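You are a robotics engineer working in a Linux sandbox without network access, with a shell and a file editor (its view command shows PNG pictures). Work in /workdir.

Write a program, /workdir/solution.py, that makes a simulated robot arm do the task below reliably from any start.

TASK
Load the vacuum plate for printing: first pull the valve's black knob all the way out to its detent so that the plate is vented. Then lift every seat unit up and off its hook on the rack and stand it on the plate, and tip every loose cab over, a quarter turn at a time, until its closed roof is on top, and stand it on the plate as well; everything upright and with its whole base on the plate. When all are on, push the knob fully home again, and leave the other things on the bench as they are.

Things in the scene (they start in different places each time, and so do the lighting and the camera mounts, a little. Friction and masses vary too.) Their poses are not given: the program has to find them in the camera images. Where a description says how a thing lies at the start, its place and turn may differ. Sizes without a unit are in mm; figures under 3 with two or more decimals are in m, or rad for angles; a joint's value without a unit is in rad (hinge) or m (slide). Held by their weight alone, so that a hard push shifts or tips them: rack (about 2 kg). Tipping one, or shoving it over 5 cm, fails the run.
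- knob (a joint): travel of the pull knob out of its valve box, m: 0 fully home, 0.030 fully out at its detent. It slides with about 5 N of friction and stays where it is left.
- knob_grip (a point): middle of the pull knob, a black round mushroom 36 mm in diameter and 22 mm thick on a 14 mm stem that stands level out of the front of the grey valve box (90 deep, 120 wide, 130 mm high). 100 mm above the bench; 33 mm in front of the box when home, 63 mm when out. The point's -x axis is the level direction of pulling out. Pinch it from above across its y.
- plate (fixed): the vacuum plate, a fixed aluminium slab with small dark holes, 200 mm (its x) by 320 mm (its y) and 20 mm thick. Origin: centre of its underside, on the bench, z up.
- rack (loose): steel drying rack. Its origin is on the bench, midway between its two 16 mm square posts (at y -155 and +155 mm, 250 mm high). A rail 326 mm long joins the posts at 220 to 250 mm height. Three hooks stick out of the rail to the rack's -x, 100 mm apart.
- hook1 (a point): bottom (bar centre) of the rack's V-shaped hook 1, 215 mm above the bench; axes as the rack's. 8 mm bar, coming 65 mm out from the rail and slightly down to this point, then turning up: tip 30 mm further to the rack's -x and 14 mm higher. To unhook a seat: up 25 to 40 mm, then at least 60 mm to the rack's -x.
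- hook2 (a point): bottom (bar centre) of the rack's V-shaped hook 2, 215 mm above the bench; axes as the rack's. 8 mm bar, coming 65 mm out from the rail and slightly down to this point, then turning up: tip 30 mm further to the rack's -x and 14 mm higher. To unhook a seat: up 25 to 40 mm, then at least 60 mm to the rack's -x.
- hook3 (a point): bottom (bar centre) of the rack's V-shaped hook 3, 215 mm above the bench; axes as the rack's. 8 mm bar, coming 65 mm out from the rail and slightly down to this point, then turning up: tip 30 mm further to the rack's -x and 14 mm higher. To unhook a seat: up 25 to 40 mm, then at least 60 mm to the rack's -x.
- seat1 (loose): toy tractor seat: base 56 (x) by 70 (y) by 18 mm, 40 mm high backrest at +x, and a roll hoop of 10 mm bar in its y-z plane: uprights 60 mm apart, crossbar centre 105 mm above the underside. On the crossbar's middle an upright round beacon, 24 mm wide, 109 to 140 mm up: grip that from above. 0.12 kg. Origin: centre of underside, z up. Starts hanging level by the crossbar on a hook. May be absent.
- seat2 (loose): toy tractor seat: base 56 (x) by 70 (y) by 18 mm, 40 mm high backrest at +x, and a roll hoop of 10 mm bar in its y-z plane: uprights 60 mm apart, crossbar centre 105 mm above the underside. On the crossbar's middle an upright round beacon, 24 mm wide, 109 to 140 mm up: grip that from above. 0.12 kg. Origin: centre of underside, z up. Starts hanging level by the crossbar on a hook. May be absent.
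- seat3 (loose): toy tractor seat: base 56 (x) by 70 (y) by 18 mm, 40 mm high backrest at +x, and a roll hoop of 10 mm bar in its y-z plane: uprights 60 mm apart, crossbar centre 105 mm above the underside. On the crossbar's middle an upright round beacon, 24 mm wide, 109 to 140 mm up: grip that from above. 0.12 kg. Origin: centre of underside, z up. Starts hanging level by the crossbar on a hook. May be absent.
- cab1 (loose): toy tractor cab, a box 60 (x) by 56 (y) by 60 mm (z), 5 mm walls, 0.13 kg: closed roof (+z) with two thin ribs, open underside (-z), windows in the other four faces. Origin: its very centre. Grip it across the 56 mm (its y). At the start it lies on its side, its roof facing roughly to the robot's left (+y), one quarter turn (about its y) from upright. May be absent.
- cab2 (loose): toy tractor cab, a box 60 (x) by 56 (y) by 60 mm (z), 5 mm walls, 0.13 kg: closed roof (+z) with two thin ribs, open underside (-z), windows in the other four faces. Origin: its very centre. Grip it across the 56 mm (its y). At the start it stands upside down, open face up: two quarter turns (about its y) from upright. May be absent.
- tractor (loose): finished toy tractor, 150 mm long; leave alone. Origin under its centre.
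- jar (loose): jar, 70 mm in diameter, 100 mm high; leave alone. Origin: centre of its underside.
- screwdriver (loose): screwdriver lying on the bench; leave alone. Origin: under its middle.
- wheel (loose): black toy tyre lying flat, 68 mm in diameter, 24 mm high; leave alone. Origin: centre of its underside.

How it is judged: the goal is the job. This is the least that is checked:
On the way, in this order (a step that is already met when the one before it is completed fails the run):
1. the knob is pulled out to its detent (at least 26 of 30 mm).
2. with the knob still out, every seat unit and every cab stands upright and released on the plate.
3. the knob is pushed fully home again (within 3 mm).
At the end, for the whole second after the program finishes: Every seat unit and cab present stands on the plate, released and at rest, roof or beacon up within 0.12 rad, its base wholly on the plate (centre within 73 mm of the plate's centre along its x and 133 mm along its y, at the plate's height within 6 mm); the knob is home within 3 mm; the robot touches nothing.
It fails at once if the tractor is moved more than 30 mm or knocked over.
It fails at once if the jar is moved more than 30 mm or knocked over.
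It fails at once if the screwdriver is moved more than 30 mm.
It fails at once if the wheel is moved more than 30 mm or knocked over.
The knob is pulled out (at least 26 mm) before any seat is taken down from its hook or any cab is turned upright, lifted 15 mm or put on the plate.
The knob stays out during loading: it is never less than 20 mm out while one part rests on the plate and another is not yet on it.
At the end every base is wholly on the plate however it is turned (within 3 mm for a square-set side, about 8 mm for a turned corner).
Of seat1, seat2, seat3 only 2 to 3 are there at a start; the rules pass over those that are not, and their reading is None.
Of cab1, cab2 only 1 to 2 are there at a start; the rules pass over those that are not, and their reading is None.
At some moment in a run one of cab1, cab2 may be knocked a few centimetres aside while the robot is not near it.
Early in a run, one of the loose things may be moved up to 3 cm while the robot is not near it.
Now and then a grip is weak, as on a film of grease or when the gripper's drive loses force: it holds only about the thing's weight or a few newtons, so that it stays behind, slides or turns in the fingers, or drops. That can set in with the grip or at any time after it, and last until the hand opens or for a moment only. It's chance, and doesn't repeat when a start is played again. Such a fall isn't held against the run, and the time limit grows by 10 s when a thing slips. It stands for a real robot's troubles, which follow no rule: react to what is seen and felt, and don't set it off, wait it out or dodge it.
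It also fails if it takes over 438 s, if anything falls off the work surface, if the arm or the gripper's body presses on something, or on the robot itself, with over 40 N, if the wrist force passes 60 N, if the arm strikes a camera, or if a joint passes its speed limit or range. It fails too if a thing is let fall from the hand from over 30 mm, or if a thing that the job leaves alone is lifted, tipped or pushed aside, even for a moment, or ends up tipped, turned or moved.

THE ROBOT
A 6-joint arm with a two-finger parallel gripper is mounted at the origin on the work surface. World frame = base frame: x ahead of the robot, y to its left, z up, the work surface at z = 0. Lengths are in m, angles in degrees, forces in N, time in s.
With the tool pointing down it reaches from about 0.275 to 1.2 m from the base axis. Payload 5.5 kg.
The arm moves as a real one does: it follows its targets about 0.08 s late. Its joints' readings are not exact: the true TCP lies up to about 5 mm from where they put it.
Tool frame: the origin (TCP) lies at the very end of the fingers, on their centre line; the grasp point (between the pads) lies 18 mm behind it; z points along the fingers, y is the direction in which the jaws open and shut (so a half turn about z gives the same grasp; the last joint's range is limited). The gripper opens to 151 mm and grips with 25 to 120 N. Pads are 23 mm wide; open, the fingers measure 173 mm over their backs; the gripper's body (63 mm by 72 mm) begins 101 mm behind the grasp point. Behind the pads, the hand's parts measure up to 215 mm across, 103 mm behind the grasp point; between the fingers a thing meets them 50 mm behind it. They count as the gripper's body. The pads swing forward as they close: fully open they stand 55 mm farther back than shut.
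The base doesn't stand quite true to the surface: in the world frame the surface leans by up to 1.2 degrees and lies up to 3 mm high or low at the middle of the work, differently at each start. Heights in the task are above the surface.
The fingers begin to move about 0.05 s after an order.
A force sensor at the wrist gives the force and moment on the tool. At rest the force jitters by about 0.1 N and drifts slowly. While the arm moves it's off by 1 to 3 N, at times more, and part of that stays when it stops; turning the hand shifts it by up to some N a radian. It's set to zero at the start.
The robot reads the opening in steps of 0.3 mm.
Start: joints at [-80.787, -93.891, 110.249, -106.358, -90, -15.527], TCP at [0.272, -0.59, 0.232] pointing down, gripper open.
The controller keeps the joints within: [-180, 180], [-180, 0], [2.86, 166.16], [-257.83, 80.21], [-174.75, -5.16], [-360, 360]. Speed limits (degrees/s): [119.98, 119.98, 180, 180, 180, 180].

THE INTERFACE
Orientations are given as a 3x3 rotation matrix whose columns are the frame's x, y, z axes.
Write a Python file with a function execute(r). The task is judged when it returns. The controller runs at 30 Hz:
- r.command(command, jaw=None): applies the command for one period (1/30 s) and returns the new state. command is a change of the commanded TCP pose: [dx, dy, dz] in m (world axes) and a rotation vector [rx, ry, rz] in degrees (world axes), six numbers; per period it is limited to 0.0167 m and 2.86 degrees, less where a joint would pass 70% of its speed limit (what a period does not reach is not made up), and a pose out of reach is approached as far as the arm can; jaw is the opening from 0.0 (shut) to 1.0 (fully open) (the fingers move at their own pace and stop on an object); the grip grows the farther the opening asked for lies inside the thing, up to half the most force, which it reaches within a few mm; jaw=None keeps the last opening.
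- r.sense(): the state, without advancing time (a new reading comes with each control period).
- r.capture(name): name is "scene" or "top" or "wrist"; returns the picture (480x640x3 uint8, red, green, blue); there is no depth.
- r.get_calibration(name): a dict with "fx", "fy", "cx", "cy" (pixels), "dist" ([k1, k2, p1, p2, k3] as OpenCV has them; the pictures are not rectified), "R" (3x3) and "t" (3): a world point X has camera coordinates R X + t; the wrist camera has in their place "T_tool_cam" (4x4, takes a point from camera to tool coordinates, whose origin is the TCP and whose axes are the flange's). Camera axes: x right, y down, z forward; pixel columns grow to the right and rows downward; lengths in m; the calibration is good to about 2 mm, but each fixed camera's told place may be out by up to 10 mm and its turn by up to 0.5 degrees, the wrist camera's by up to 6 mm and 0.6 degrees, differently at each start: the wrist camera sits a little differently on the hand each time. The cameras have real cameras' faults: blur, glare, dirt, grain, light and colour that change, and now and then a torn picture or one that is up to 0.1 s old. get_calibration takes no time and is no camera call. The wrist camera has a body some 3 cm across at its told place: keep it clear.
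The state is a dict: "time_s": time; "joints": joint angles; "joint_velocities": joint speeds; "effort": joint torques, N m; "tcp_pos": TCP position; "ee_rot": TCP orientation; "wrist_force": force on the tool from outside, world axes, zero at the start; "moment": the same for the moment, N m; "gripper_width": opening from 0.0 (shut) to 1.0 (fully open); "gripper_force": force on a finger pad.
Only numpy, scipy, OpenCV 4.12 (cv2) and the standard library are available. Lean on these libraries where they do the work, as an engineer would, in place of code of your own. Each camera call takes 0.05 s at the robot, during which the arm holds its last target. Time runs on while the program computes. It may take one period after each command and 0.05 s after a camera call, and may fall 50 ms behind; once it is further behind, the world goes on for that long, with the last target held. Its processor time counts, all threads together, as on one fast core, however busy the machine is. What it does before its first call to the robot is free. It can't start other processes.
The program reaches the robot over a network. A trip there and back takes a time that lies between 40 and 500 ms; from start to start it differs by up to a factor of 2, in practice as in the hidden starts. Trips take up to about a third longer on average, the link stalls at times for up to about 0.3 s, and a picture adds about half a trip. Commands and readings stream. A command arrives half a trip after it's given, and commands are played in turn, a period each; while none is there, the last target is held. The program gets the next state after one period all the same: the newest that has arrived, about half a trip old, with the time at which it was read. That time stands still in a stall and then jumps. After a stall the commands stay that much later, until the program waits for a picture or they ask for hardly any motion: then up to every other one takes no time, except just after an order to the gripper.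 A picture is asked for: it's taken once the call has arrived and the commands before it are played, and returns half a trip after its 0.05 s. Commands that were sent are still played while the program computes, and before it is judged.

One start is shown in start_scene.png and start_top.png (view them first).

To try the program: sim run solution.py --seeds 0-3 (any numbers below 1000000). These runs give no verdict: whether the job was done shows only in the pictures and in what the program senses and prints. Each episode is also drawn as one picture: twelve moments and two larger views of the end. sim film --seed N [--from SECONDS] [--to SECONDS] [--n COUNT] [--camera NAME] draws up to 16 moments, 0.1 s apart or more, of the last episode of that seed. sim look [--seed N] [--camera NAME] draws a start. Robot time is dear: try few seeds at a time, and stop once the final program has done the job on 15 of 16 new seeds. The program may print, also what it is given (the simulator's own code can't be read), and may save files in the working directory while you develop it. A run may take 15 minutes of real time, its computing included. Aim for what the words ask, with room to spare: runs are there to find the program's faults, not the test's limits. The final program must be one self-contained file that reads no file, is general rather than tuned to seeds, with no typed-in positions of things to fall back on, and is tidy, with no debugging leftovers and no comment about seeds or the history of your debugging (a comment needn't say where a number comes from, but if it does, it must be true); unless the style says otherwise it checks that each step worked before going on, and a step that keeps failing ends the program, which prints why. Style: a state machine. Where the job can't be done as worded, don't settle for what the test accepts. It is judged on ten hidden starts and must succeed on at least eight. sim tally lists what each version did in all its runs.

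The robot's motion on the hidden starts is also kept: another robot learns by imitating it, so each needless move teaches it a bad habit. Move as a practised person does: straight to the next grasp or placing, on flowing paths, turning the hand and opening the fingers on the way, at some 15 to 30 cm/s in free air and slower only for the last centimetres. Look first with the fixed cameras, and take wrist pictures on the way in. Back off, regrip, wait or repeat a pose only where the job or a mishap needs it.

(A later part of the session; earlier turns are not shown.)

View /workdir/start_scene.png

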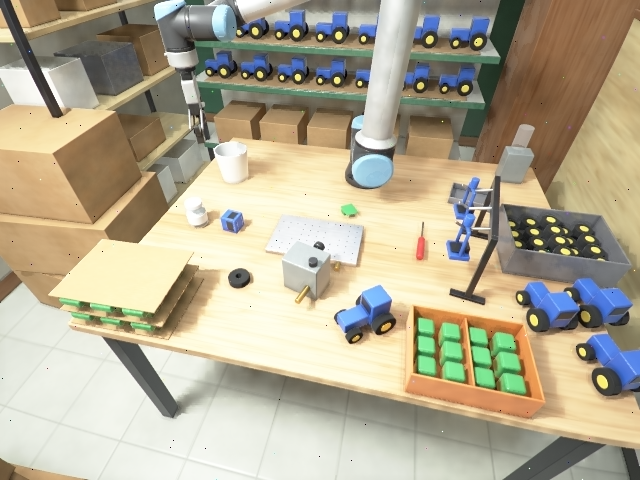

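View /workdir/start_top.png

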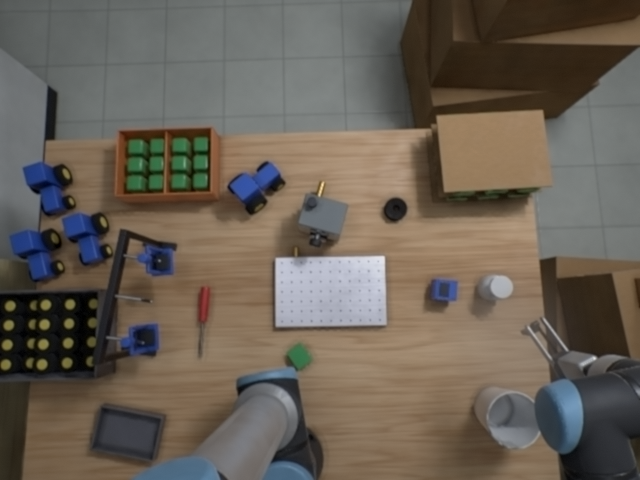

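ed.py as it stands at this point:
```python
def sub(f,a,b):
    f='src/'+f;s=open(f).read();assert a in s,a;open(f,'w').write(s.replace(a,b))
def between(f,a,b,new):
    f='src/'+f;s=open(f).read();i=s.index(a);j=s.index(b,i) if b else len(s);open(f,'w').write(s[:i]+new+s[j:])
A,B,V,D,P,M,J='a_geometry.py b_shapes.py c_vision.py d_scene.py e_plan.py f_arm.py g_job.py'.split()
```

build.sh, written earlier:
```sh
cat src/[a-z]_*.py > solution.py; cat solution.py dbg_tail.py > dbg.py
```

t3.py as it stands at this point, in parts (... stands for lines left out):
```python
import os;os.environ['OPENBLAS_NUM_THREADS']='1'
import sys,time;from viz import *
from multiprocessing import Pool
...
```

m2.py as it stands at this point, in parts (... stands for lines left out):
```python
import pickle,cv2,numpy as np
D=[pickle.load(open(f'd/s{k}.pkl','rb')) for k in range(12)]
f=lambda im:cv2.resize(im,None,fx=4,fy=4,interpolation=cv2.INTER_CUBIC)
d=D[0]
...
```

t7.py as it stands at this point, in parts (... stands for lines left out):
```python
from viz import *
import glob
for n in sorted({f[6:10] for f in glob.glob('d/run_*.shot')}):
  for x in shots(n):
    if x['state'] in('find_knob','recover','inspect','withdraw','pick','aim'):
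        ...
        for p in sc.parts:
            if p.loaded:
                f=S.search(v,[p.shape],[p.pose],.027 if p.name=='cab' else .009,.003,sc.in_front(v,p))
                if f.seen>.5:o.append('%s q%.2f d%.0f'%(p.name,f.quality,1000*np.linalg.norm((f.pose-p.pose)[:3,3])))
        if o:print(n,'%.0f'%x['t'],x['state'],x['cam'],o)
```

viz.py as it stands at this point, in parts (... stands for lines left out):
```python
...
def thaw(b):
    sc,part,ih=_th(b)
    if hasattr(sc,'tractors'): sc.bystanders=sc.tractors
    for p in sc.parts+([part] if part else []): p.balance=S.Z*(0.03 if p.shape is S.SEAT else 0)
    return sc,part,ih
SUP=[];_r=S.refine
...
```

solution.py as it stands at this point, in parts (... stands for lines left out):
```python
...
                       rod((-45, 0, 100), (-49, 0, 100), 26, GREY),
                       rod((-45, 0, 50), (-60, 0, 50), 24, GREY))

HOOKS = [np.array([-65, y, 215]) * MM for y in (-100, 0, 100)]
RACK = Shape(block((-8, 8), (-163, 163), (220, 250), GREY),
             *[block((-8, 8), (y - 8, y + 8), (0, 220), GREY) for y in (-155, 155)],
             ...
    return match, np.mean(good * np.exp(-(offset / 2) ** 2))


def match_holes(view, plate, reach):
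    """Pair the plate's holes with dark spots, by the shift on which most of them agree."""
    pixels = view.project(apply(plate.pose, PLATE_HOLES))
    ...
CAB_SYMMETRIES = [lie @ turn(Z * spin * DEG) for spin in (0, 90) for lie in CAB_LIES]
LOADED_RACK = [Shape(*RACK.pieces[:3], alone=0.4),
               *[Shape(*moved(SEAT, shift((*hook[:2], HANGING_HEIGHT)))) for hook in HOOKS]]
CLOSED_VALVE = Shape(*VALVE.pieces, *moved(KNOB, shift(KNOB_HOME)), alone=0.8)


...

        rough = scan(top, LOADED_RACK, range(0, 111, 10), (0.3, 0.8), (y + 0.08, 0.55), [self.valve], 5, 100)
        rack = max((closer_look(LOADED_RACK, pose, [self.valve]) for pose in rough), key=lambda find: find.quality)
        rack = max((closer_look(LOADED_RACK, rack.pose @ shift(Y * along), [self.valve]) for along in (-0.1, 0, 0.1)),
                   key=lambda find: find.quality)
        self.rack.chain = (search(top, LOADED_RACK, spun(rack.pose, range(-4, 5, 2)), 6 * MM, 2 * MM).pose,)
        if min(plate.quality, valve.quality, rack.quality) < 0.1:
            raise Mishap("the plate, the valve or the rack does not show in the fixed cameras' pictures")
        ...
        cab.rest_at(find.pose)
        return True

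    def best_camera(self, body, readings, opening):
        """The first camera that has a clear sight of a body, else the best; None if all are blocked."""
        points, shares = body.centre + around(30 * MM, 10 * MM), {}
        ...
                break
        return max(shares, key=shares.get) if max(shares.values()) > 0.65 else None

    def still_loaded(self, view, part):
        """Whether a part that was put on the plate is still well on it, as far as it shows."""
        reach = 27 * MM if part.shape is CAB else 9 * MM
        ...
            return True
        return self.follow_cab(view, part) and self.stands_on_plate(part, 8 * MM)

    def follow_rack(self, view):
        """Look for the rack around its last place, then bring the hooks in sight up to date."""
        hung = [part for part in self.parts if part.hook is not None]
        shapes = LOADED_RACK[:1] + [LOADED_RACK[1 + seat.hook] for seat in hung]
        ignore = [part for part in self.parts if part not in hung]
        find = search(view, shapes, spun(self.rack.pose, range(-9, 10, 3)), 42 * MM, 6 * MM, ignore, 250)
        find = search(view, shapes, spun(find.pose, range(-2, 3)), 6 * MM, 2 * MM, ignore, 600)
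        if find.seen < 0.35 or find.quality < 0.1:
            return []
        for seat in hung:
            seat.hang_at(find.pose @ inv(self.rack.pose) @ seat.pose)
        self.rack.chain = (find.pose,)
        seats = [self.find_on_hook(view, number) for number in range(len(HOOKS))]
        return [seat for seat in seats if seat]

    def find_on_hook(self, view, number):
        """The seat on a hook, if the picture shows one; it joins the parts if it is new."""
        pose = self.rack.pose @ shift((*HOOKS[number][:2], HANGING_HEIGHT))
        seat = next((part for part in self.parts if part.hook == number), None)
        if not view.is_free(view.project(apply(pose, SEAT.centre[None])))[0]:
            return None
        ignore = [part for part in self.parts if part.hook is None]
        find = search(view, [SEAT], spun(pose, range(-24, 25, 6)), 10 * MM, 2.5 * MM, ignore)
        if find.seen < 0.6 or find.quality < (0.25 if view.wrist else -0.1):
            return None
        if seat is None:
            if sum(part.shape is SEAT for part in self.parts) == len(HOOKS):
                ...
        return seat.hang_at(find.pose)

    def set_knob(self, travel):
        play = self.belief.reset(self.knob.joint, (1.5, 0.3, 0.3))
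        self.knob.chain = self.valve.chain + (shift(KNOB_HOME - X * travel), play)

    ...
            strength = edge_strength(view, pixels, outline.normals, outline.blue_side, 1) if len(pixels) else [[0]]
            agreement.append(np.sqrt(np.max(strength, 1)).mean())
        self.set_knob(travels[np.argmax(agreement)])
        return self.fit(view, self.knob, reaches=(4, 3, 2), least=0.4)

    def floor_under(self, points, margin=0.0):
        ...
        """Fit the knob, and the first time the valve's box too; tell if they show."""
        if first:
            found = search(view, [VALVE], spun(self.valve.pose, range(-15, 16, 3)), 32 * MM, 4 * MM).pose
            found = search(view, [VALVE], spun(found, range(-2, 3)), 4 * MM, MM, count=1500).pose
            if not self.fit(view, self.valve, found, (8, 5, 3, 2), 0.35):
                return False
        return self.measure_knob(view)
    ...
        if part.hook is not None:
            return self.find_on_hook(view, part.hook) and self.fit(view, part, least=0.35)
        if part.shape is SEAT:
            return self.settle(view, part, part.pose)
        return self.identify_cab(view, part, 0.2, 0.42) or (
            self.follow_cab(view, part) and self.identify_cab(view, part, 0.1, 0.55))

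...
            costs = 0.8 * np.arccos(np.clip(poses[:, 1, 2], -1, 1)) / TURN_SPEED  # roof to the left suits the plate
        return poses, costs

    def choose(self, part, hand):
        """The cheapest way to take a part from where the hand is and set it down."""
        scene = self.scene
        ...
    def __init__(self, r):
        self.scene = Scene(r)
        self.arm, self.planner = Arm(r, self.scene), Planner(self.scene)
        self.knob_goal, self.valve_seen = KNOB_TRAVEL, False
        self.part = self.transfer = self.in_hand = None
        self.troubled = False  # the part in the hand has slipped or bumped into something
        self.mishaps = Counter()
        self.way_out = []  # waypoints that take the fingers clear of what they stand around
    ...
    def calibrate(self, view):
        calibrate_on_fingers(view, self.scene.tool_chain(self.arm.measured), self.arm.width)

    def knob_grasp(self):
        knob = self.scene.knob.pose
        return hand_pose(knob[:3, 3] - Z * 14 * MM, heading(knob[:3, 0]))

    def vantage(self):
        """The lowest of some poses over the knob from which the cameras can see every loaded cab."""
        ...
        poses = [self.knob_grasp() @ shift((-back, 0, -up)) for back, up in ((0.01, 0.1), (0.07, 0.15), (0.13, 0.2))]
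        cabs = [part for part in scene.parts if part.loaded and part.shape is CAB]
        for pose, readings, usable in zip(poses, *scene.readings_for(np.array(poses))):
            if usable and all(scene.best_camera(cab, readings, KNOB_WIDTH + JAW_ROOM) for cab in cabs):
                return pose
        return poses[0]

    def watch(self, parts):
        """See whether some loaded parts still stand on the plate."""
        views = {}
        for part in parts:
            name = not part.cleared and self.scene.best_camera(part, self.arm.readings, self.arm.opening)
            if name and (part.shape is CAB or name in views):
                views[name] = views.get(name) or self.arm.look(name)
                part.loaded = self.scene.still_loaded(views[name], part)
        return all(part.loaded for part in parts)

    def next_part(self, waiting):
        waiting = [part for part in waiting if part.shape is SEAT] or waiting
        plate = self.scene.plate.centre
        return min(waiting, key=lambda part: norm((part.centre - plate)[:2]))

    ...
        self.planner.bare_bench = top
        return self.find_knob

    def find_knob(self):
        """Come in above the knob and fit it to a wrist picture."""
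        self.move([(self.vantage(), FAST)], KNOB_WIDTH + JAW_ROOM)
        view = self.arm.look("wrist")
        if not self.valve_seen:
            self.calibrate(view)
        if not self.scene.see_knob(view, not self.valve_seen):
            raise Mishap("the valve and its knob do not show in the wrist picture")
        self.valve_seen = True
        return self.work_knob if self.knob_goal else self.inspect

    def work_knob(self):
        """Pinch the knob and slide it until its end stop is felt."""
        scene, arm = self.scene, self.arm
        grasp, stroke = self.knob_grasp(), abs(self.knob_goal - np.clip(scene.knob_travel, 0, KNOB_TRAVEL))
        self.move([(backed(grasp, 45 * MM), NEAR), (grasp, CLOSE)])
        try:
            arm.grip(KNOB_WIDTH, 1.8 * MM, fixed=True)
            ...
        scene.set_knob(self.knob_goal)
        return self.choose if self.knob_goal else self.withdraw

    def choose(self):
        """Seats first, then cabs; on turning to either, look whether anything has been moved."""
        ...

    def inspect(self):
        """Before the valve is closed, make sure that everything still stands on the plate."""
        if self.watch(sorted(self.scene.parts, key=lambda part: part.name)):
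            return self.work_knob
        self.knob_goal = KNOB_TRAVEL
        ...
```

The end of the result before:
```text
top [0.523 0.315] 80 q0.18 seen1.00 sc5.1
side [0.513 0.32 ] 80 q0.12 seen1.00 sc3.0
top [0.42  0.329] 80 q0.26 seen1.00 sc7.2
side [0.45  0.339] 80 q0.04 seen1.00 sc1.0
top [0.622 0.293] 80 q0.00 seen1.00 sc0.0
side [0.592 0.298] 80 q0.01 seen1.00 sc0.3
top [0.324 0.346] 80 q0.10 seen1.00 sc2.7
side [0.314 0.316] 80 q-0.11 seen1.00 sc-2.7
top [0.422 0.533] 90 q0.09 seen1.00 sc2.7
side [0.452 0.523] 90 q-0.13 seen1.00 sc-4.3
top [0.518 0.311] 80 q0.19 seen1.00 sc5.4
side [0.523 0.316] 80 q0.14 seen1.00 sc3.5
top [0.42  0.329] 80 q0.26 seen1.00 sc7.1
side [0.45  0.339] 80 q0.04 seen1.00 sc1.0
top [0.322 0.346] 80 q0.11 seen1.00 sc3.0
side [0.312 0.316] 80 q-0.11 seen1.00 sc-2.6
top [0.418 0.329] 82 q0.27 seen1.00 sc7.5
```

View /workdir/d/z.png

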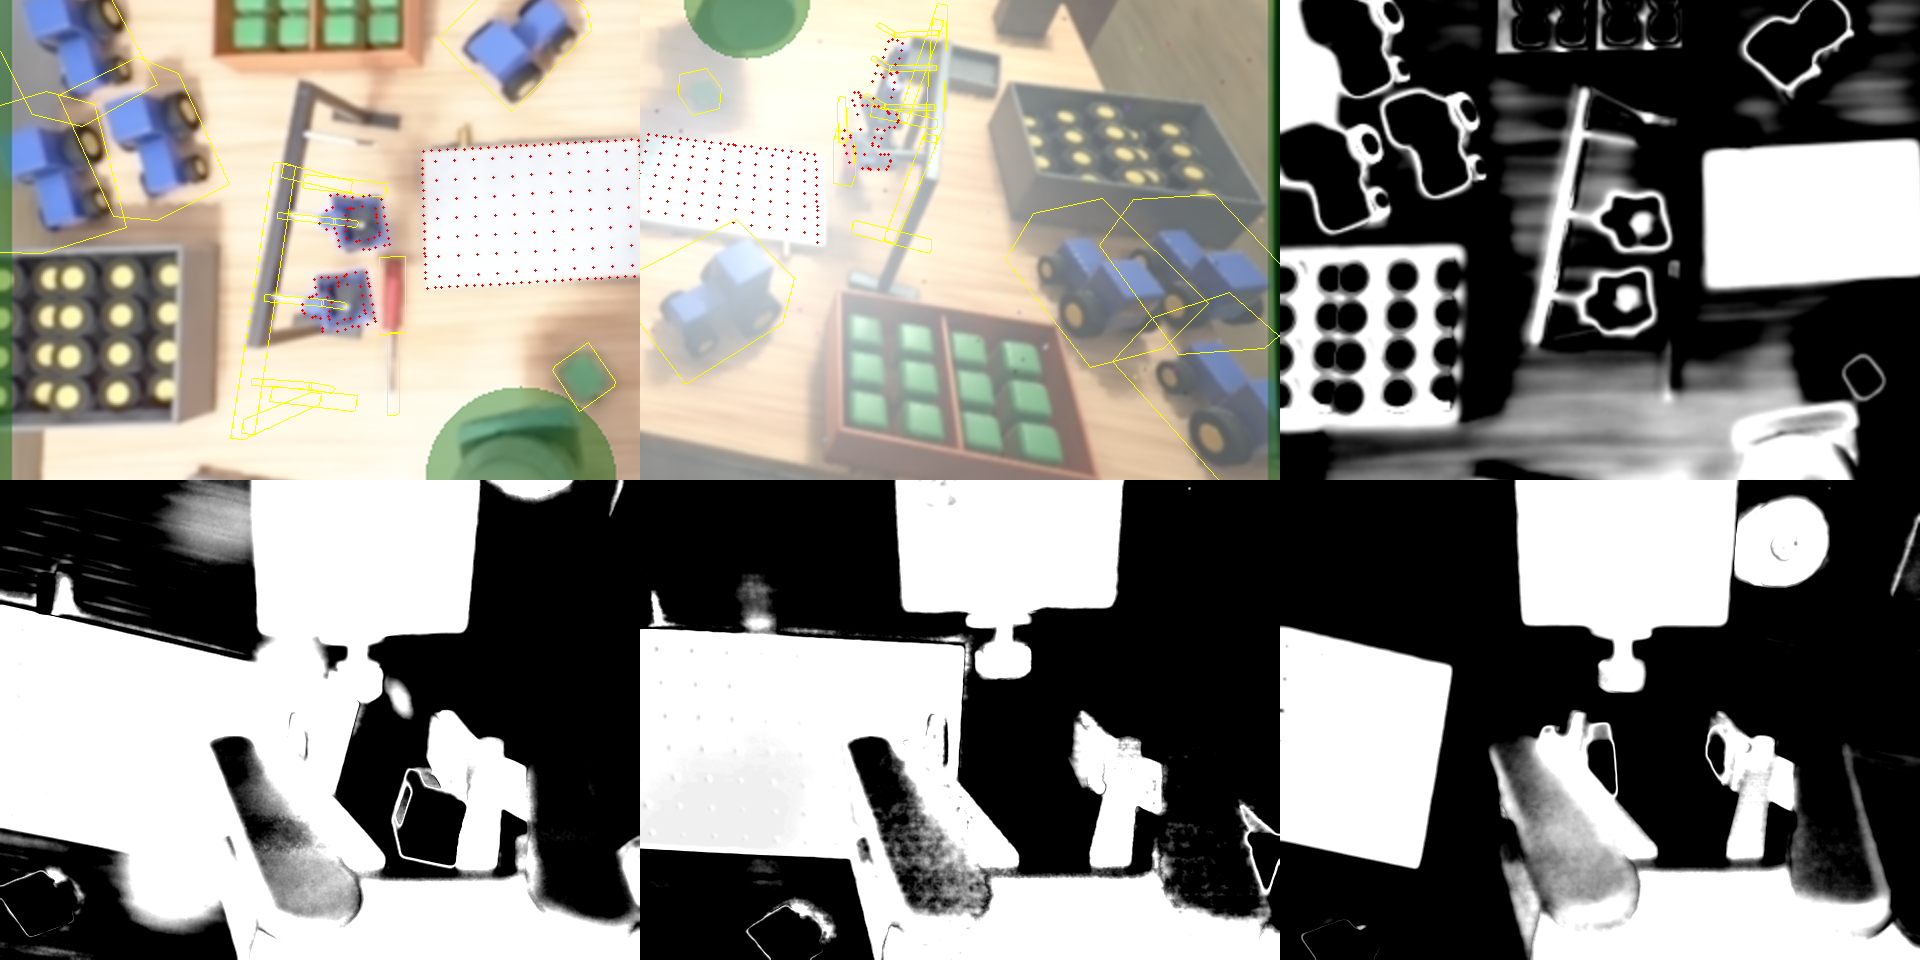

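```bash
cd /workdir && python3 - <<'E'
from ed import *
sub(V,"def match_holes",'''def snap(view, body, others, radius, degrees, reach):
    """The pose near a body's at which its outline lies best on the picture's edges, and how well."""
    outline, offsets = outline_of(view, body, others), around(radius, radius / 9)
    pixels = view.project(apply(body.pose, outline.points))
    if len(pixels) < 8:
        return body.pose, 0.0
    strength = np.sqrt(ramp(edge_strength(view, pixels, outline.normals, outline.blue_side, reach), 0.02, 0.2))
    poses, scores = spun(body.pose, degrees), []
    for pose in poses:
        steps = ((view.project(apply(pose, outline.points) + offsets[:, None]) - pixels) * outline.normals).sum(2)
        rows = np.broadcast_to(np.arange(len(pixels)), steps.shape)
        scores.append(sample(strength, np.dstack([steps + reach + 1, rows])).mean(1))
    spin, offset = np.unravel_index(np.argmax(scores), np.shape(scores))
    return shift(offsets[offset]) @ poses[spin], np.max(scores)


def match_holes''')
sub(D,'''            found = search(view, [VALVE], spun(found, range(-2, 3)), 4 * MM, MM, count=1500).pose
            if not self.fit(view, self.valve, found, (8, 5, 3, 2), 0.35):''','''            found, _ = snap(view, Body(self.belief, VALVE, (found,)), [self.plate], 12 * MM, range(-8, 9), 32)
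            if not self.fit(view, self.valve, found, (5, 3, 2), 0.35):''')
sub(D,"(1.5, 0.3, 0.3))","(1.5, 0.7, 0.3))")
sub(D,"reaches=(4, 3, 2), least=0.4)","reaches=(6, 4, 3, 2), least=0.35)")
sub(D,'''        rack = max((closer_look(LOADED_RACK, rack.pose @ shift(Y * along), [self.valve]) for along in (-0.1, 0, 0.1)),
                   key=lambda find: find.quality)
''','''        finds = [closer_look(LOADED_RACK, rack.pose @ shift(Y * along), [self.valve]) for along in (-0.1, 0, 0.1)]
        rack = max(finds, key=lambda find: find.quality + 2 * snap(
            top, Body(self.belief, RAIL, (find.pose,)), [], 9 * MM, range(-6, 7, 2), 12)[1])
''')
sub(D,"CLOSED_VALVE = ","RAIL = Shape(RACK.pieces[0])\nCLOSED_VALVE = ")
E
sh build.sh; cat > t10.py <<'E'
import os;os.environ['OPENBLAS_NUM_THREADS']='1'
from viz import *
import glob
from multiprocessing import Pool
def starts():
    for k in range(36):
        d=pickle.load(open(f'd/s{k}.pkl','rb'));yield k,{n:d[n][0] for n in('top','scene','wrist')},{n:d[n][1][0] for n in('top','scene')},np.radians(d['s']['joints'])
    for f in sorted(glob.glob('d/run_*_00.shot')):
        a,b=[pickle.load(open(f.replace('_00','_0%d'%i),'rb')) for i in(0,1)];yield f[6:10],thaw(a['before'])[0].calibration,dict(top=a['img'],scene=b['img']),a['q']
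def one(a):
    k,cal,im,q=a;sc=S.Scene(R(cal));V={n:sc.view(n,im[n],q,.151) for n in im};o=[];sn=S.snap
    def spy(v,b,*a):
        r=sn(v,b,*a);o.append((b.pose,r[1]));return r
    S.snap=spy;sc.survey(V['top'],V['scene']);S.snap=sn
    return '%s '%k+' '.join('%s%.2f'%('*' if np.linalg.norm((p-sc.rack.pose)[:3,3])<.04 else ' ',s) for p,s in o)+str([p.hook for p in sc.parts]),overlay(V['top'],sc)[170:400,60:270]
if __name__=='__main__':
    r=Pool(4).map(one,list(starts()));print('\n'.join(x[0] for x in r));cv2.imwrite('d/y.png',montage([x[1] for x in r],9))
E
python3 t10.py; python3 t3.py 918f,fa7c,58b1,6bf1,1362,db44,47d7,5bab "x['state']=='find_knob' and x['t']<5" | sed 's/np.float64//g'
```

View /workdir/d/z.png

View /workdir/d/y.png

```text
0  0.62 *0.80  0.55[0, 2, None, None]
1  0.84 *0.89  0.75[0, 1, None]
2  0.90 *0.91  0.84[1, 2, None, None]
3  0.75 *0.82  0.74[1, 2, None]
4  0.87 *0.88  0.81[0, 2, None, None]
5  0.76 *0.93  0.78[0, 1, 2, None]
6  0.84 *0.90  0.85[0, 1, None]
7  0.84 *0.96  0.83[0, 1, None, None]
8  0.81 *0.89  0.78[0, 1, None]
9  0.70 *0.88  0.76[0, 1, 2, None]
10  0.74 *0.96  0.65[0, 1, 2, None, None]
11  0.62 *0.87  0.62[0, 1, 2, None]
12  0.70 *0.75  0.73[1, 2, None, None]
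13  0.77 *0.92  0.76[0, 1, 2, None]
14  0.80 *0.90  0.81[0, 1, None]
15  0.79 *0.94  0.64[0, 1, 2, None, None]
16  0.67 *0.95  0.69[0, 2, None]
17  0.90 *0.91  0.80[1, 2, None, None]
18  0.71 *0.91  0.75[1, 2, None, None]
19  0.76 *0.91  0.68[0, 1, None, None]
20  0.80 *0.90  0.67[0, 1, 2, None]
21  0.79 *0.94  0.73[0, 1, 2, None]
22  0.77 *0.78  0.64[0, 1, 2, None, None]
23  0.80 *0.92  0.82[0, 1, 2, None, None]
24  0.62 *0.83  0.71[0, 2, None]
25  0.68 *0.86  0.67[0, 1, 2, None, None]
26  0.84 *0.93  0.73[0, 1, 2, None, None]
27  0.65 *0.85  0.59[1, 2, None, None]
28  0.68 *0.87  0.72[0, 2, None]
29  0.82 *0.91  0.70[1, 2, None, None]
30  0.86 *0.91  0.76[0, 2, None]
31  0.81 *0.91  0.76[0, 1, 2, None, None]
32  0.67 *0.85  0.61[0, 2, None, None]
33  0.68 *0.85  0.65[1, 2, None]
34  0.86 *0.92  0.82[0, 1, 2, None, None]
35  0.74 *0.87  0.67[0, 1, 2, None]
1362  0.80 *0.84  0.73[0, 1, 2, None]
47d7  0.67 *0.86  0.64[0, 1, None]
58b1  0.78 *0.92  0.71[0, 1, 2, None, None]
5bab  0.58 *0.84  0.70[0, 1, 2, None]
6bf1 *0.95  0.64  0.40[1, 2, None]
918f  0.76 *0.96  0.65[0, 1, 2, None]
db44  0.84 *0.91  0.80[0, 1, 2, None, None]
fa7c  0.84 *0.85  0.73[0, 1, None]
918f   4.3 find_knob      ((0.6457031149717345), (-0.1)) [0.8, 0.65]  0.37s
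fa7c   4.5 find_knob      ((0.7214479837512024), (-0.3)) [0.88, 0.72]  0.42s
58b1   4.4 find_knob      ((0.7171566718972864), (0.2)) [0.86, 0.72]  0.31s
6bf1   4.2 find_knob      ((0.5251286256067448), (-0.7)) [0.91, 0.53]  0.39s
1362   4.2 find_knob      ((0.5601206069974772), (0.3)) [0.9, 0.56]  0.35s
db44   4.4 find_knob      ((0.6883101388918162), (-0.6)) [0.93, 0.69]  0.39s
47d7   4.4 find_knob      ((0.6645312517566486), (-0.5)) [0.81, 0.66]  0.24s
5bab   4.4 find_knob      ((0.7877586375190682), (-1.3)) [0.88, 0.79]  0.34s
```

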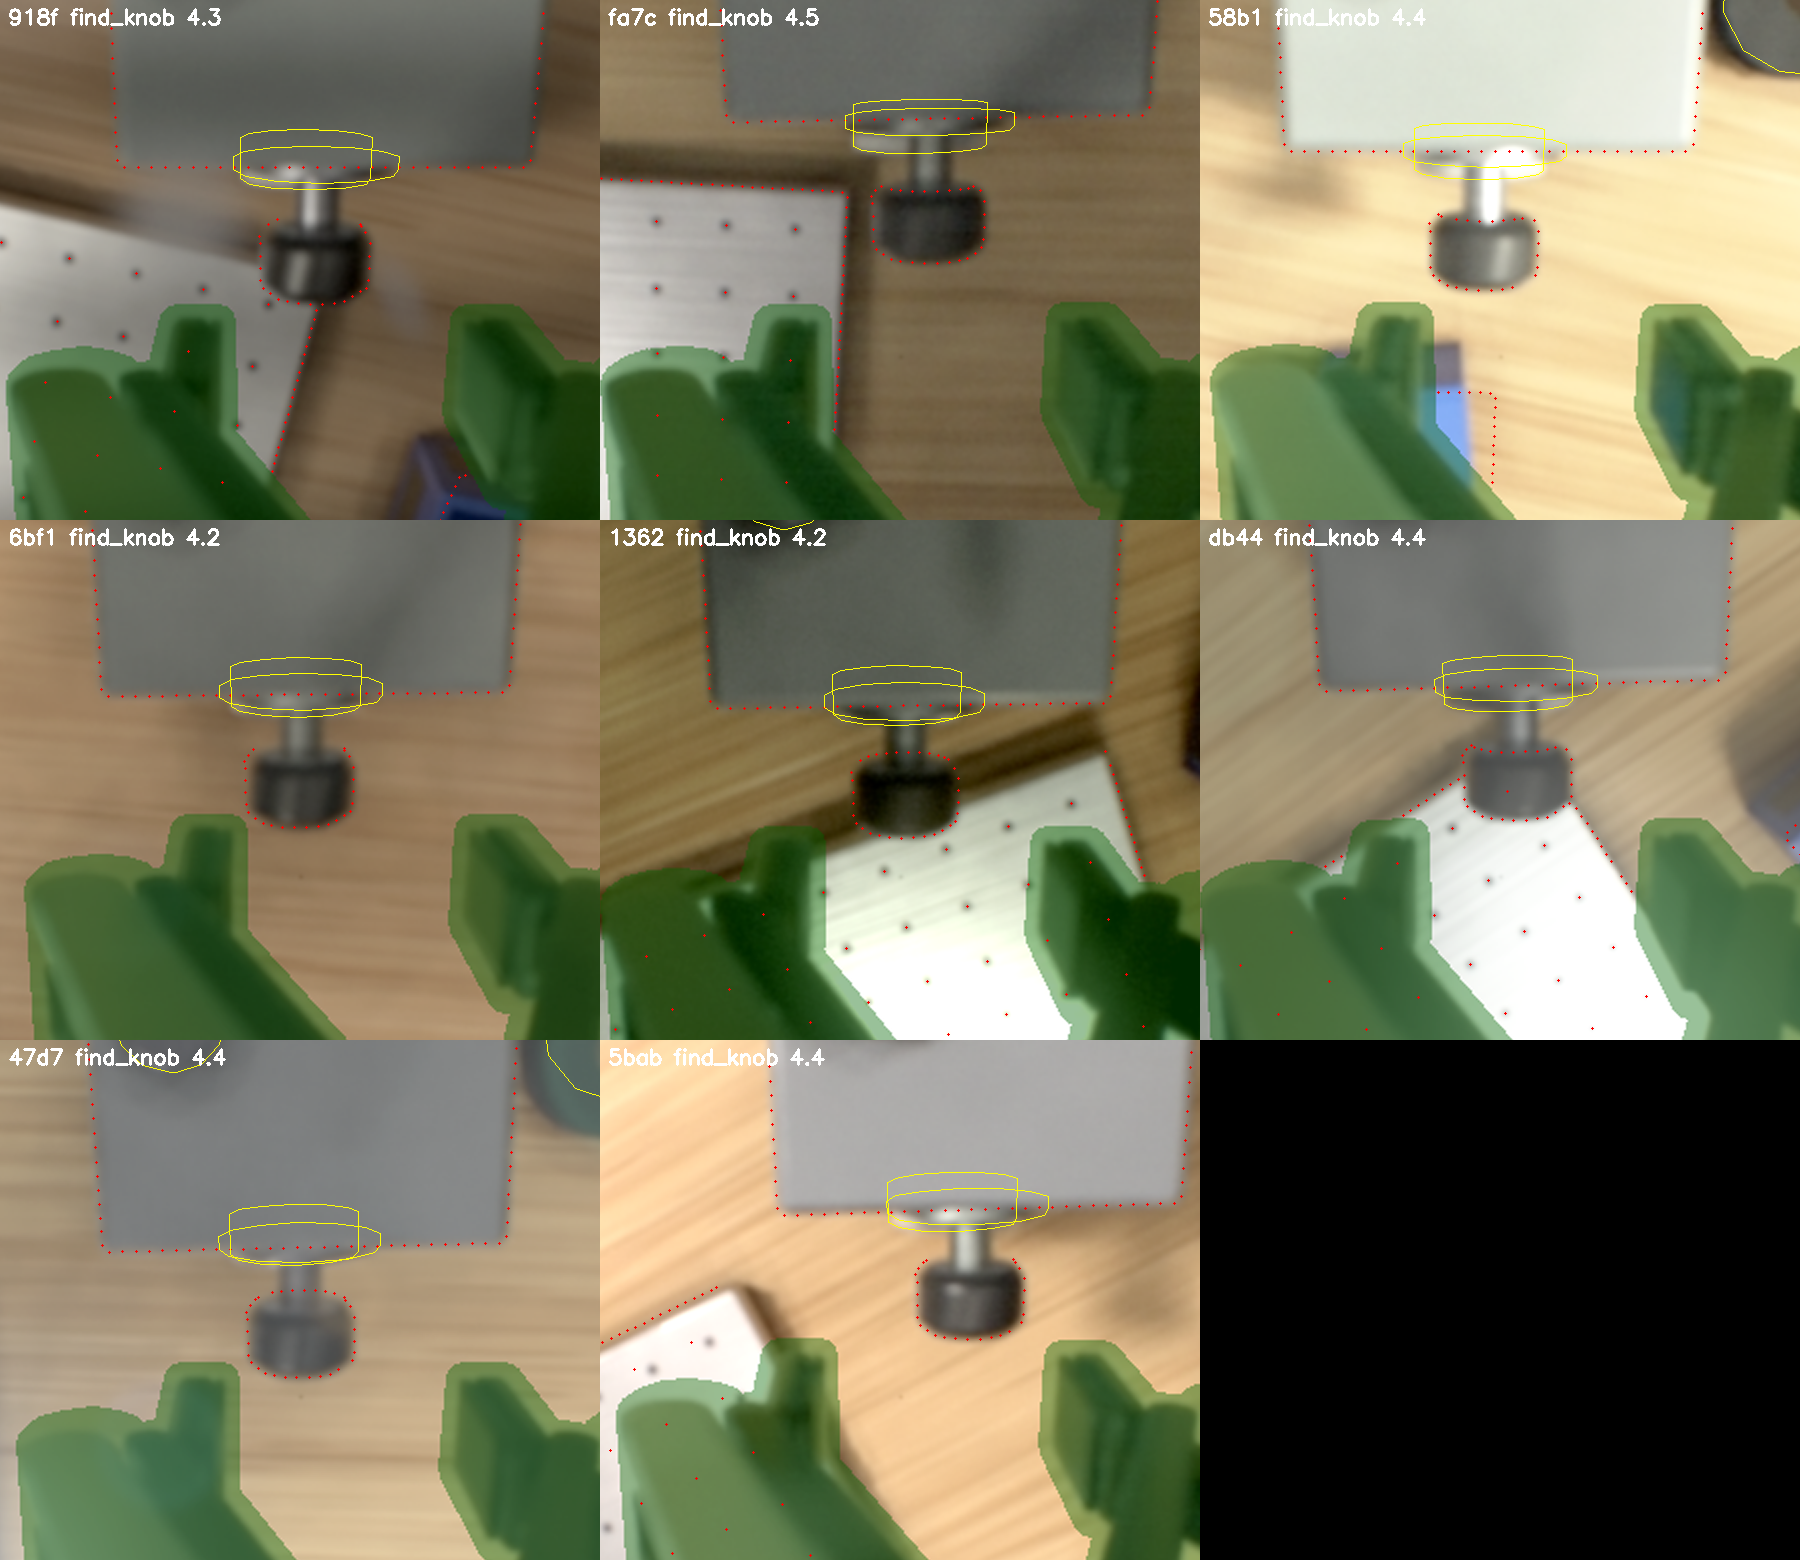

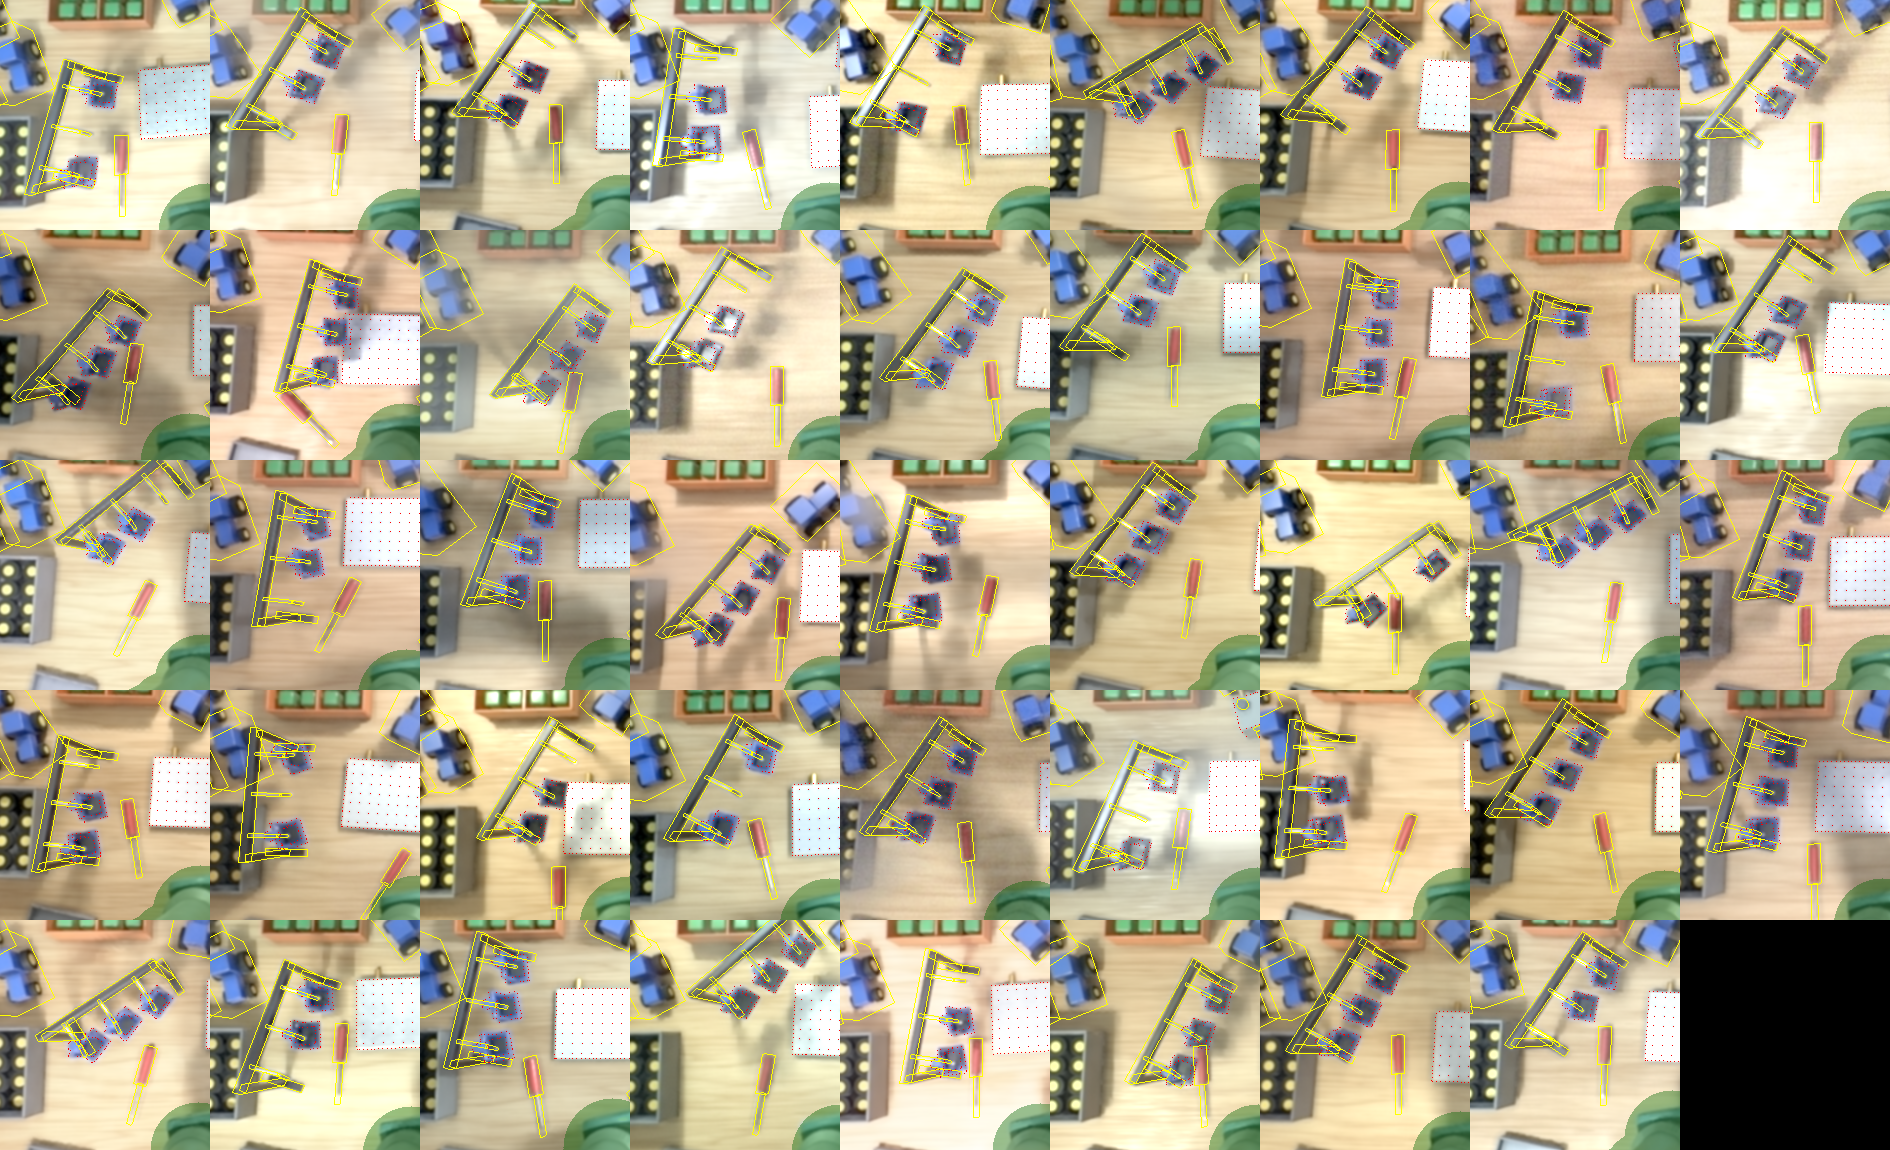

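```bash
cd /workdir && python3 - <<'E'
from ed import *
sub(D,"find.quality + 2 * snap(","find.quality + snap(")
between(D,'    def follow_rack','    def find_on_hook','''    def follow_rack(self, view):
        """Look for the rack around its last place, then bring the hooks in sight up to date.

        The first close look also settles whether the fixed cameras were one hook out.
        """
        hung = [part for part in self.parts if part.hook is not None]
        ignore, finds = [part for part in self.parts if part not in hung], {}
        first_look = view.wrist and not any(part.confirmed for part in self.parts)
        for out in (0, -1, 1) if first_look else (0,):
            if all(0 <= seat.hook + out < len(HOOKS) for seat in hung):
                shapes = LOADED_RACK[:1] + [LOADED_RACK[1 + seat.hook + out] for seat in hung]
                pose = self.rack.pose @ shift(-out * HOOK_PITCH * Y)
                find = search(view, shapes, spun(pose, range(-9, 10, 3)), 42 * MM, 6 * MM, ignore, 250)
                finds[out] = search(view, shapes, spun(find.pose, range(-2, 3)), 6 * MM, 2 * MM, ignore, 600)
        out = max(finds, key=lambda out: finds[out].quality - 0.1 * abs(out))
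        if finds[out].seen < 0.35 or finds[out].quality < 0.1:
            return []
        for seat in hung:
            seat.hang_at(finds[out].pose @ shift(out * HOOK_PITCH * Y) @ inv(self.rack.pose) @ seat.pose)
            seat.hook += out
        self.rack.chain = (finds[out].pose,)
        seats = [self.find_on_hook(view, number) for number in range(len(HOOKS))]
        return [seat for seat in seats if seat]

''')
sub(B,"HOOKS = [np.array([-65, y, 215]) * MM for y in (-100, 0, 100)]","HOOKS, HOOK_PITCH = [np.array([-65, y, 215]) * MM for y in (-100, 0, 100)], 100 * MM")
sub(D,"""rack.pose @ shift(Y * along), [self.valve]) for along in (-0.1, 0, 0.1)]""","""rack.pose @ shift(out * HOOK_PITCH * Y), [self.valve]) for out in (-1, 0, 1)]""")
between(D,'    def best_camera','    def still_loaded','''    def cameras_seeing(self, part, readings, opening):
        """The names of the cameras that have a part in sight, the clearest first."""
        points, shares = part.centre + around(30 * MM, 10 * MM), {}
        for name in ("top", "scene", "wrist"):
            view = self.view(name, np.zeros((480, 640, 3), np.uint8), readings, opening)
            shares[name] = sample(view.known(self.in_front(view, part)), view.project(points)[None]).mean()
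        return sorted((name for name in shares if shares[name] > 0.65), key=lambda name: -min(shares[name], 0.85))

    def align(self, view):
        """Correct a fixed camera's view so that the loaded seats appear where the wrist camera saw them."""
        seats = [part for part in self.parts if part.loaded and part.shape is SEAT]
        if seats and not view.wrist:
            together = Shape(*[piece for seat in seats for piece in moved(SEAT, seat.pose)])
            cabs = [part for part in self.parts if part.shape is CAB]
            find = search(view, [together], [np.eye(4)], 24 * MM, 3 * MM, cabs, 1500)
            if find.seen > 0.6 and find.quality > 0.3:
                view.chain, view.last_evidence = (inv(find.pose),) + view.chain, (None, None)
        return view

''')
sub(D,"            return self.settle(view, part, part.pose)\n        return self.identify_cab(view, part, 0.2","            return self.settle(view, part, search(view, [SEAT], [part.pose], 10 * MM, 2 * MM, self.others(part)).pose)\n        return self.identify_cab(view, part, 0.2")
sub(J,"scene.best_camera(cab,","scene.cameras_seeing(cab,")
between(J,'    def watch(','    def next_part','''    def watch(self, parts):
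        """Tell if some loaded parts still stand on the plate. A seat is not worth a picture of its own."""
        scene, arm, views = self.scene, self.arm, {}
        for part in sorted(parts, key=lambda part: part.shape is SEAT):
            names = list(views) if part.shape is SEAT else scene.cameras_seeing(part, arm.readings, arm.opening)
            for name in () if part.cleared else names:
                views[name] = views.get(name) or scene.align(arm.look(name))
                part.loaded = scene.still_loaded(views[name], part)
                if part.loaded:
                    break
        return all(part.loaded for part in parts)

''')
sub(J,"self.watch(sorted(self.scene.parts, key=lambda part: part.name))","self.watch(self.scene.parts)")
sub(J,'''    def knob_grasp(self):
''','''    def knob_grasp(self):
        if self.knob_held_at is not None:
            return self.scene.frames(self.knob_held_at)[5]
''')
sub(J,"        self.knob_goal, self.valve_seen = KNOB_TRAVEL, False\n","        self.knob_goal, self.valve_seen = KNOB_TRAVEL, False\n        self.knob_held_at = None  # the joint readings at which the knob was let go on an end stop\n")
between(J,'    def find_knob','    def work_knob','''    def find_knob(self):
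        """Come in above the knob and, unless the hand knows where it left it, fit it to a wrist picture."""
        self.move([(self.vantage(), FAST)], KNOB_WIDTH + JAW_ROOM)
        if self.knob_held_at is None:
            view = self.arm.look("wrist")
            if not self.valve_seen:
                self.calibrate(view)
            if not self.scene.see_knob(view, not self.valve_seen):
                raise Mishap("the valve and its knob do not show in the wrist picture")
            self.valve_seen = True
        return self.work_knob if self.knob_goal else self.inspect

''')
between(J,'''        self.move([(backed(grasp, 45''','    def choose','''        self.knob_held_at = None
        self.move([(backed(grasp, 45 * MM), NEAR), (grasp, CLOSE)])
        try:
            arm.grip(KNOB_WIDTH, 1.8 * MM, fixed=True)
            direction = scene.valve.pose[:3, 0] * (-1 if self.knob_goal else 1)
            slid = arm.feel(direction, max(stroke - 1.5 * MM, 0), stroke + 7 * MM, 12, 2.1 * MM, yielding=True)
        finally:
            self.let_go(KNOB_WIDTH)
        if slid is None or slid < stroke - 3 * MM:
            raise Mishap("the knob's end stop was not felt")
        scene.set_knob(self.knob_goal)
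        if slid < stroke + 2 * MM:  # else the pads have crept along it
            self.knob_held_at = arm.readings
        return self.choose if self.knob_goal else self.withdraw

''')
E
sh build.sh; cat > t7.py <<'E'
from viz import *
import glob,time
for n in sorted({f[6:10] for f in glob.glob('d/run_*.shot')}):
  for x in shots(n):
    if x['state'] in('inspect','withdraw','pick'):
        sc,_,_=thaw(x['before']);v=sc.view(x['cam'],x['img'],x['q'],x['w']);o=[];p0=v.pose;t=time.time();sc.align(v);t=time.time()-t
        for p in sc.parts:
            if p.loaded:
                f=S.search(v,[p.shape],[p.pose],.027 if p.name=='cab' else .009,.003,sc.in_front(v,p))
                if f.seen>.5:o.append('%s q%.2f d%.0f'%(p.name,f.quality,1000*np.linalg.norm((f.pose-p.pose)[:3,3])))
        print(n,'%.0f'%x['t'],x['state'],x['cam'],'%.2fs'%t,(1000*(v.pose-p0)[:2,3]).round(),o)
E
python3 t7.py; sed -i 's/^    for p in sc.parts+/    for p in sc.parts: p.cleared=getattr(p,"cleared",False)\n&/' viz.py; python3 t3.py 918f,fa7c,58b1,6bf1,1362,db44,47d7,5bab "x['state'] in('aim','check') and thaw(x['before'])[1].name=='seat'" | sed 's/np.float64//g'
```

```text
1206 82 inspect scene 0.05s [0. 0.] ['seat q0.12 d7', 'seat q0.07 d6', 'cab q0.63 d4']
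1206 88 withdraw scene 0.04s [0. 0.] ['seat q0.13 d7', 'seat q0.07 d6', 'cab q0.64 d4']
1362 60 inspect scene 0.03s [-9.  3.] ['seat q0.50 d7', 'seat q0.38 d3', 'cab q0.84 d3']
47d7 65 inspect top 0.03s [0. 3.] ['seat q0.94 d3', 'seat q0.92 d3', 'cab q0.11 d28']
47d7 77 inspect top 0.02s [0. 3.] ['seat q0.95 d3', 'seat q0.93 d0', 'cab q0.88 d27']
47d7 83 withdraw top 0.02s [0. 3.] ['seat q0.95 d3', 'seat q0.92 d3', 'cab q0.87 d27']
58b1 66 pick top 0.03s [3. 3.] ['seat q0.94 d3', 'seat q0.90 d0', 'seat q0.94 d0', 'cab q0.97 d3']
58b1 77 inspect top 0.03s [3. 3.] ['seat q0.93 d3', 'seat q0.88 d3', 'seat q0.95 d0', 'cab q0.97 d6', 'cab q0.97 d3']
58b1 84 withdraw top 0.03s [3. 3.] ['seat q0.94 d3', 'seat q0.90 d3', 'seat q0.95 d0', 'cab q0.98 d6', 'cab q0.97 d3']
5bab 68 inspect scene 0.03s [-12.   6.] ['seat q0.67 d7', 'seat q0.94 d3', 'cab q0.86 d28']
5bab 73 inspect scene 0.02s [-12.   6.] ['seat q0.68 d7', 'seat q0.94 d3', 'cab q0.93 d7']
5bab 80 withdraw scene 0.03s [-12.   6.] ['seat q0.67 d7', 'seat q0.95 d3', 'cab q0.93 d7']
6bf1 45 inspect top 0.02s [-3.  0.] ['seat q0.90 d3', 'seat q0.83 d0', 'cab q0.97 d3']
6bf1 51 withdraw top 0.03s [-3.  0.] ['seat q0.90 d3', 'seat q0.83 d0', 'cab q0.97 d3']
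db44 66 pick scene 0.03s [-9. -3.] ['seat q0.59 d4', 'seat q0.32 d3', 'cab q0.77 d0']
db44 78 inspect scene 0.02s [-9. -3.] ['seat q0.63 d4', 'seat q0.31 d0', 'cab q0.66 d4', 'cab q0.80 d12']
db44 78 inspect wrist 0.00s [0. 0.] ['seat q0.58 d3', 'seat q0.74 d3', 'cab q0.20 d12']
db44 83 inspect scene 0.03s [-9. -3.] ['seat q0.62 d4', 'seat q0.32 d6', 'cab q0.66 d4', 'cab q0.76 d3']
db44 90 withdraw scene 0.03s [-9. -3.] ['seat q0.61 d4', 'seat q0.33 d3', 'cab q0.64 d3', 'cab q0.77 d3']
fa7c 49 inspect scene 0.02s [-3.  3.] ['seat q0.60 d9', 'cab q0.83 d6']
fa7c 56 withdraw scene 0.02s [-3.  3.] ['seat q0.60 d9', 'cab q0.85 d4']
918f  15.2 aim       seat 0.8367529395647951 [0.84] d0.0 up [-0.03 -0.    1.  ] 0.23s
918f  22.0 check     seat 0.6854875203299701 [0.69] d0.3 up [0. 0. 1.] 0.07s
918f  24.3 aim       seat 0.829558822588853 [0.83] d0.0 up [-0.03 -0.    1.  ] 0.19s
918f  31.7 check     seat 0.7270482904765623 [0.73] d1.0 up [-0. -0.  1.] 0.09s
918f  34.1 aim       seat 0.8344964644087305 [0.83] d0.0 up [-0.02 -0.01  1.  ] 0.15s
918f  42.0 check     seat 0.7341004013546297 [0.73] d0.0 up [0. 0. 1.] 0.06s
fa7c  12.9 aim       seat 0.8140993331396544 [0.81] d0.0 up [-0.02 -0.    1.  ] 0.15s
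fa7c  19.8 check     seat 0.669447397755451 [0.67] d5.3 up [ 0. -0.  1.] 0.05s
fa7c  23.8 aim       seat 0.849342497757643 [0.85] d0.0 up [-0.01 -0.01  1.  ] 0.09s
fa7c  27.6 check     seat 0.8299448450227757 [0.83] d0.0 up [-0.02 -0.01  1.  ] 0.09s
fa7c  34.5 check     seat 0.7568438698056962 [0.76] d0.1 up [0. 0. 1.] 0.05s
58b1  12.7 aim       seat 0.8604524923021942 [0.86] d0.0 up [-0.02 -0.01  1.  ] 0.11s
58b1  21.1 check     seat 0.6788296525357189 [0.68] d0.0 up [0. 0. 1.] 0.08s
58b1  23.4 aim       seat 0.8343943036807379 [0.83] d0.0 up [-0.03 -0.01  1.  ] 0.18s
58b1  32.2 check     seat 0.6922116664264963 [0.69] d0.2 up [0. 0. 1.] 0.04s
58b1  34.4 aim       seat 0.8321744781263154 [0.83] d0.0 up [-0.03 -0.    1.  ] 0.09s
58b1  42.5 check     seat 0.7390818321165369 [0.74] d0.0 up [0. 0. 1.] 0.05s
6bf1  12.6 aim       seat 0.756291052734679 [0.76] d39.6 up [-0.01 -0.01  1.  ] 0.14s
6bf1  14.9 aim       seat 0.8056570179730413 [0.81] d0.4 up [-0.02 -0.    1.  ] 0.13s
6bf1  21.6 check     seat 0.6228746523929393 [0.62] d0.0 up [ 0. -0.  1.] 0.05s
6bf1  24.0 aim       seat 0.8223774404559455 [0.82] d0.0 up [-0.02 -0.01  1.  ] 0.14s
6bf1  30.6 check     seat 0.6781302701443007 [0.68] d0.2 up [ 0. -0.  1.] 0.07s
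1362  11.4 aim       seat 0.860201211072311 [0.86] d0.0 up [-0.03 -0.    1.  ] 0.12s
1362  18.3 check     seat 0.7205412137311135 [0.72] d6.2 up [0. 0. 1.] 0.05s
1362  20.7 aim       seat 0.8429168484913916 [0.84] d0.0 up [-0.02 -0.01  1.  ] 0.17s
1362  27.6 check     seat 0.7177642272535578 [0.72] d0.1 up [-0. -0.  1.] 0.07s
1362  30.2 aim       seat 0.7882565232295443 [0.79] d0.0 up [-0.02 -0.01  1.  ] 0.16s
1362  38.7 check     seat 0.7748536960463506 [0.77] d0.3 up [ 0. -0.  1.] 0.04s
db44  12.3 aim       seat 0.7224720155853384 [0.72] d0.0 up [-0.02 -0.01  1.  ] 0.10s
db44  20.0 check     seat 0.7270315312142123 [0.73] d0.2 up [-0.  0.  1.] 0.05s
db44  22.3 aim       seat 0.7782488536953944 [0.78] d0.0 up [-0.03 -0.    1.  ] 0.14s
db44  30.4 check     seat 0.6794813933190869 [0.68] d0.2 up [-0. -0.  1.] 0.07s
db44  32.9 aim       seat 0.7951995463116598 [0.8] d0.0 up [-0.02 -0.01  1.  ] 0.14s
db44  41.4 check     seat 0.7080821934081003 [0.71] d0.5 up [ 0. -0.  1.] 0.05s
47d7  12.7 aim       seat 0.686862612582015 [0.69] d0.0 up [-0.02 -0.    1.  ] 0.14s
47d7  19.6 check     seat 0.6740966286255665 [0.67] d0.1 up [-0.  0.  1.] 0.05s
47d7  21.9 aim       seat 0.7545377917566893 [0.75] d0.0 up [-0.02 -0.01  1.  ] 0.10s
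47d7  29.0 check     seat 0.5943450126081067 [0.59] d0.3 up [-0. -0.  1.] 0.05s
5bab  12.5 aim       seat 0.8117175755198095 [0.81] d0.0 up [-0.01 -0.    1.  ] 0.12s
5bab  20.6 check     seat 0.6796945478732809 [0.68] d0.1 up [-0.  0.  1.] 0.05s
5bab  22.9 aim       seat 0.8274494729281365 [0.83] d0.0 up [-0.02 -0.01  1.  ] 0.11s
5bab  30.7 check     seat 0.7150313964000495 [0.72] d0.0 up [ 0. -0.  1.] 0.05s
5bab  33.1 aim       seat 0.834173247863641 [0.83] d0.0 up [-0.02 -0.01  1.  ] 0.15s
5bab  42.2 check     seat 0.7133580673050746 [0.71] d0.1 up [ 0. -0.  1.] 0.09s
```

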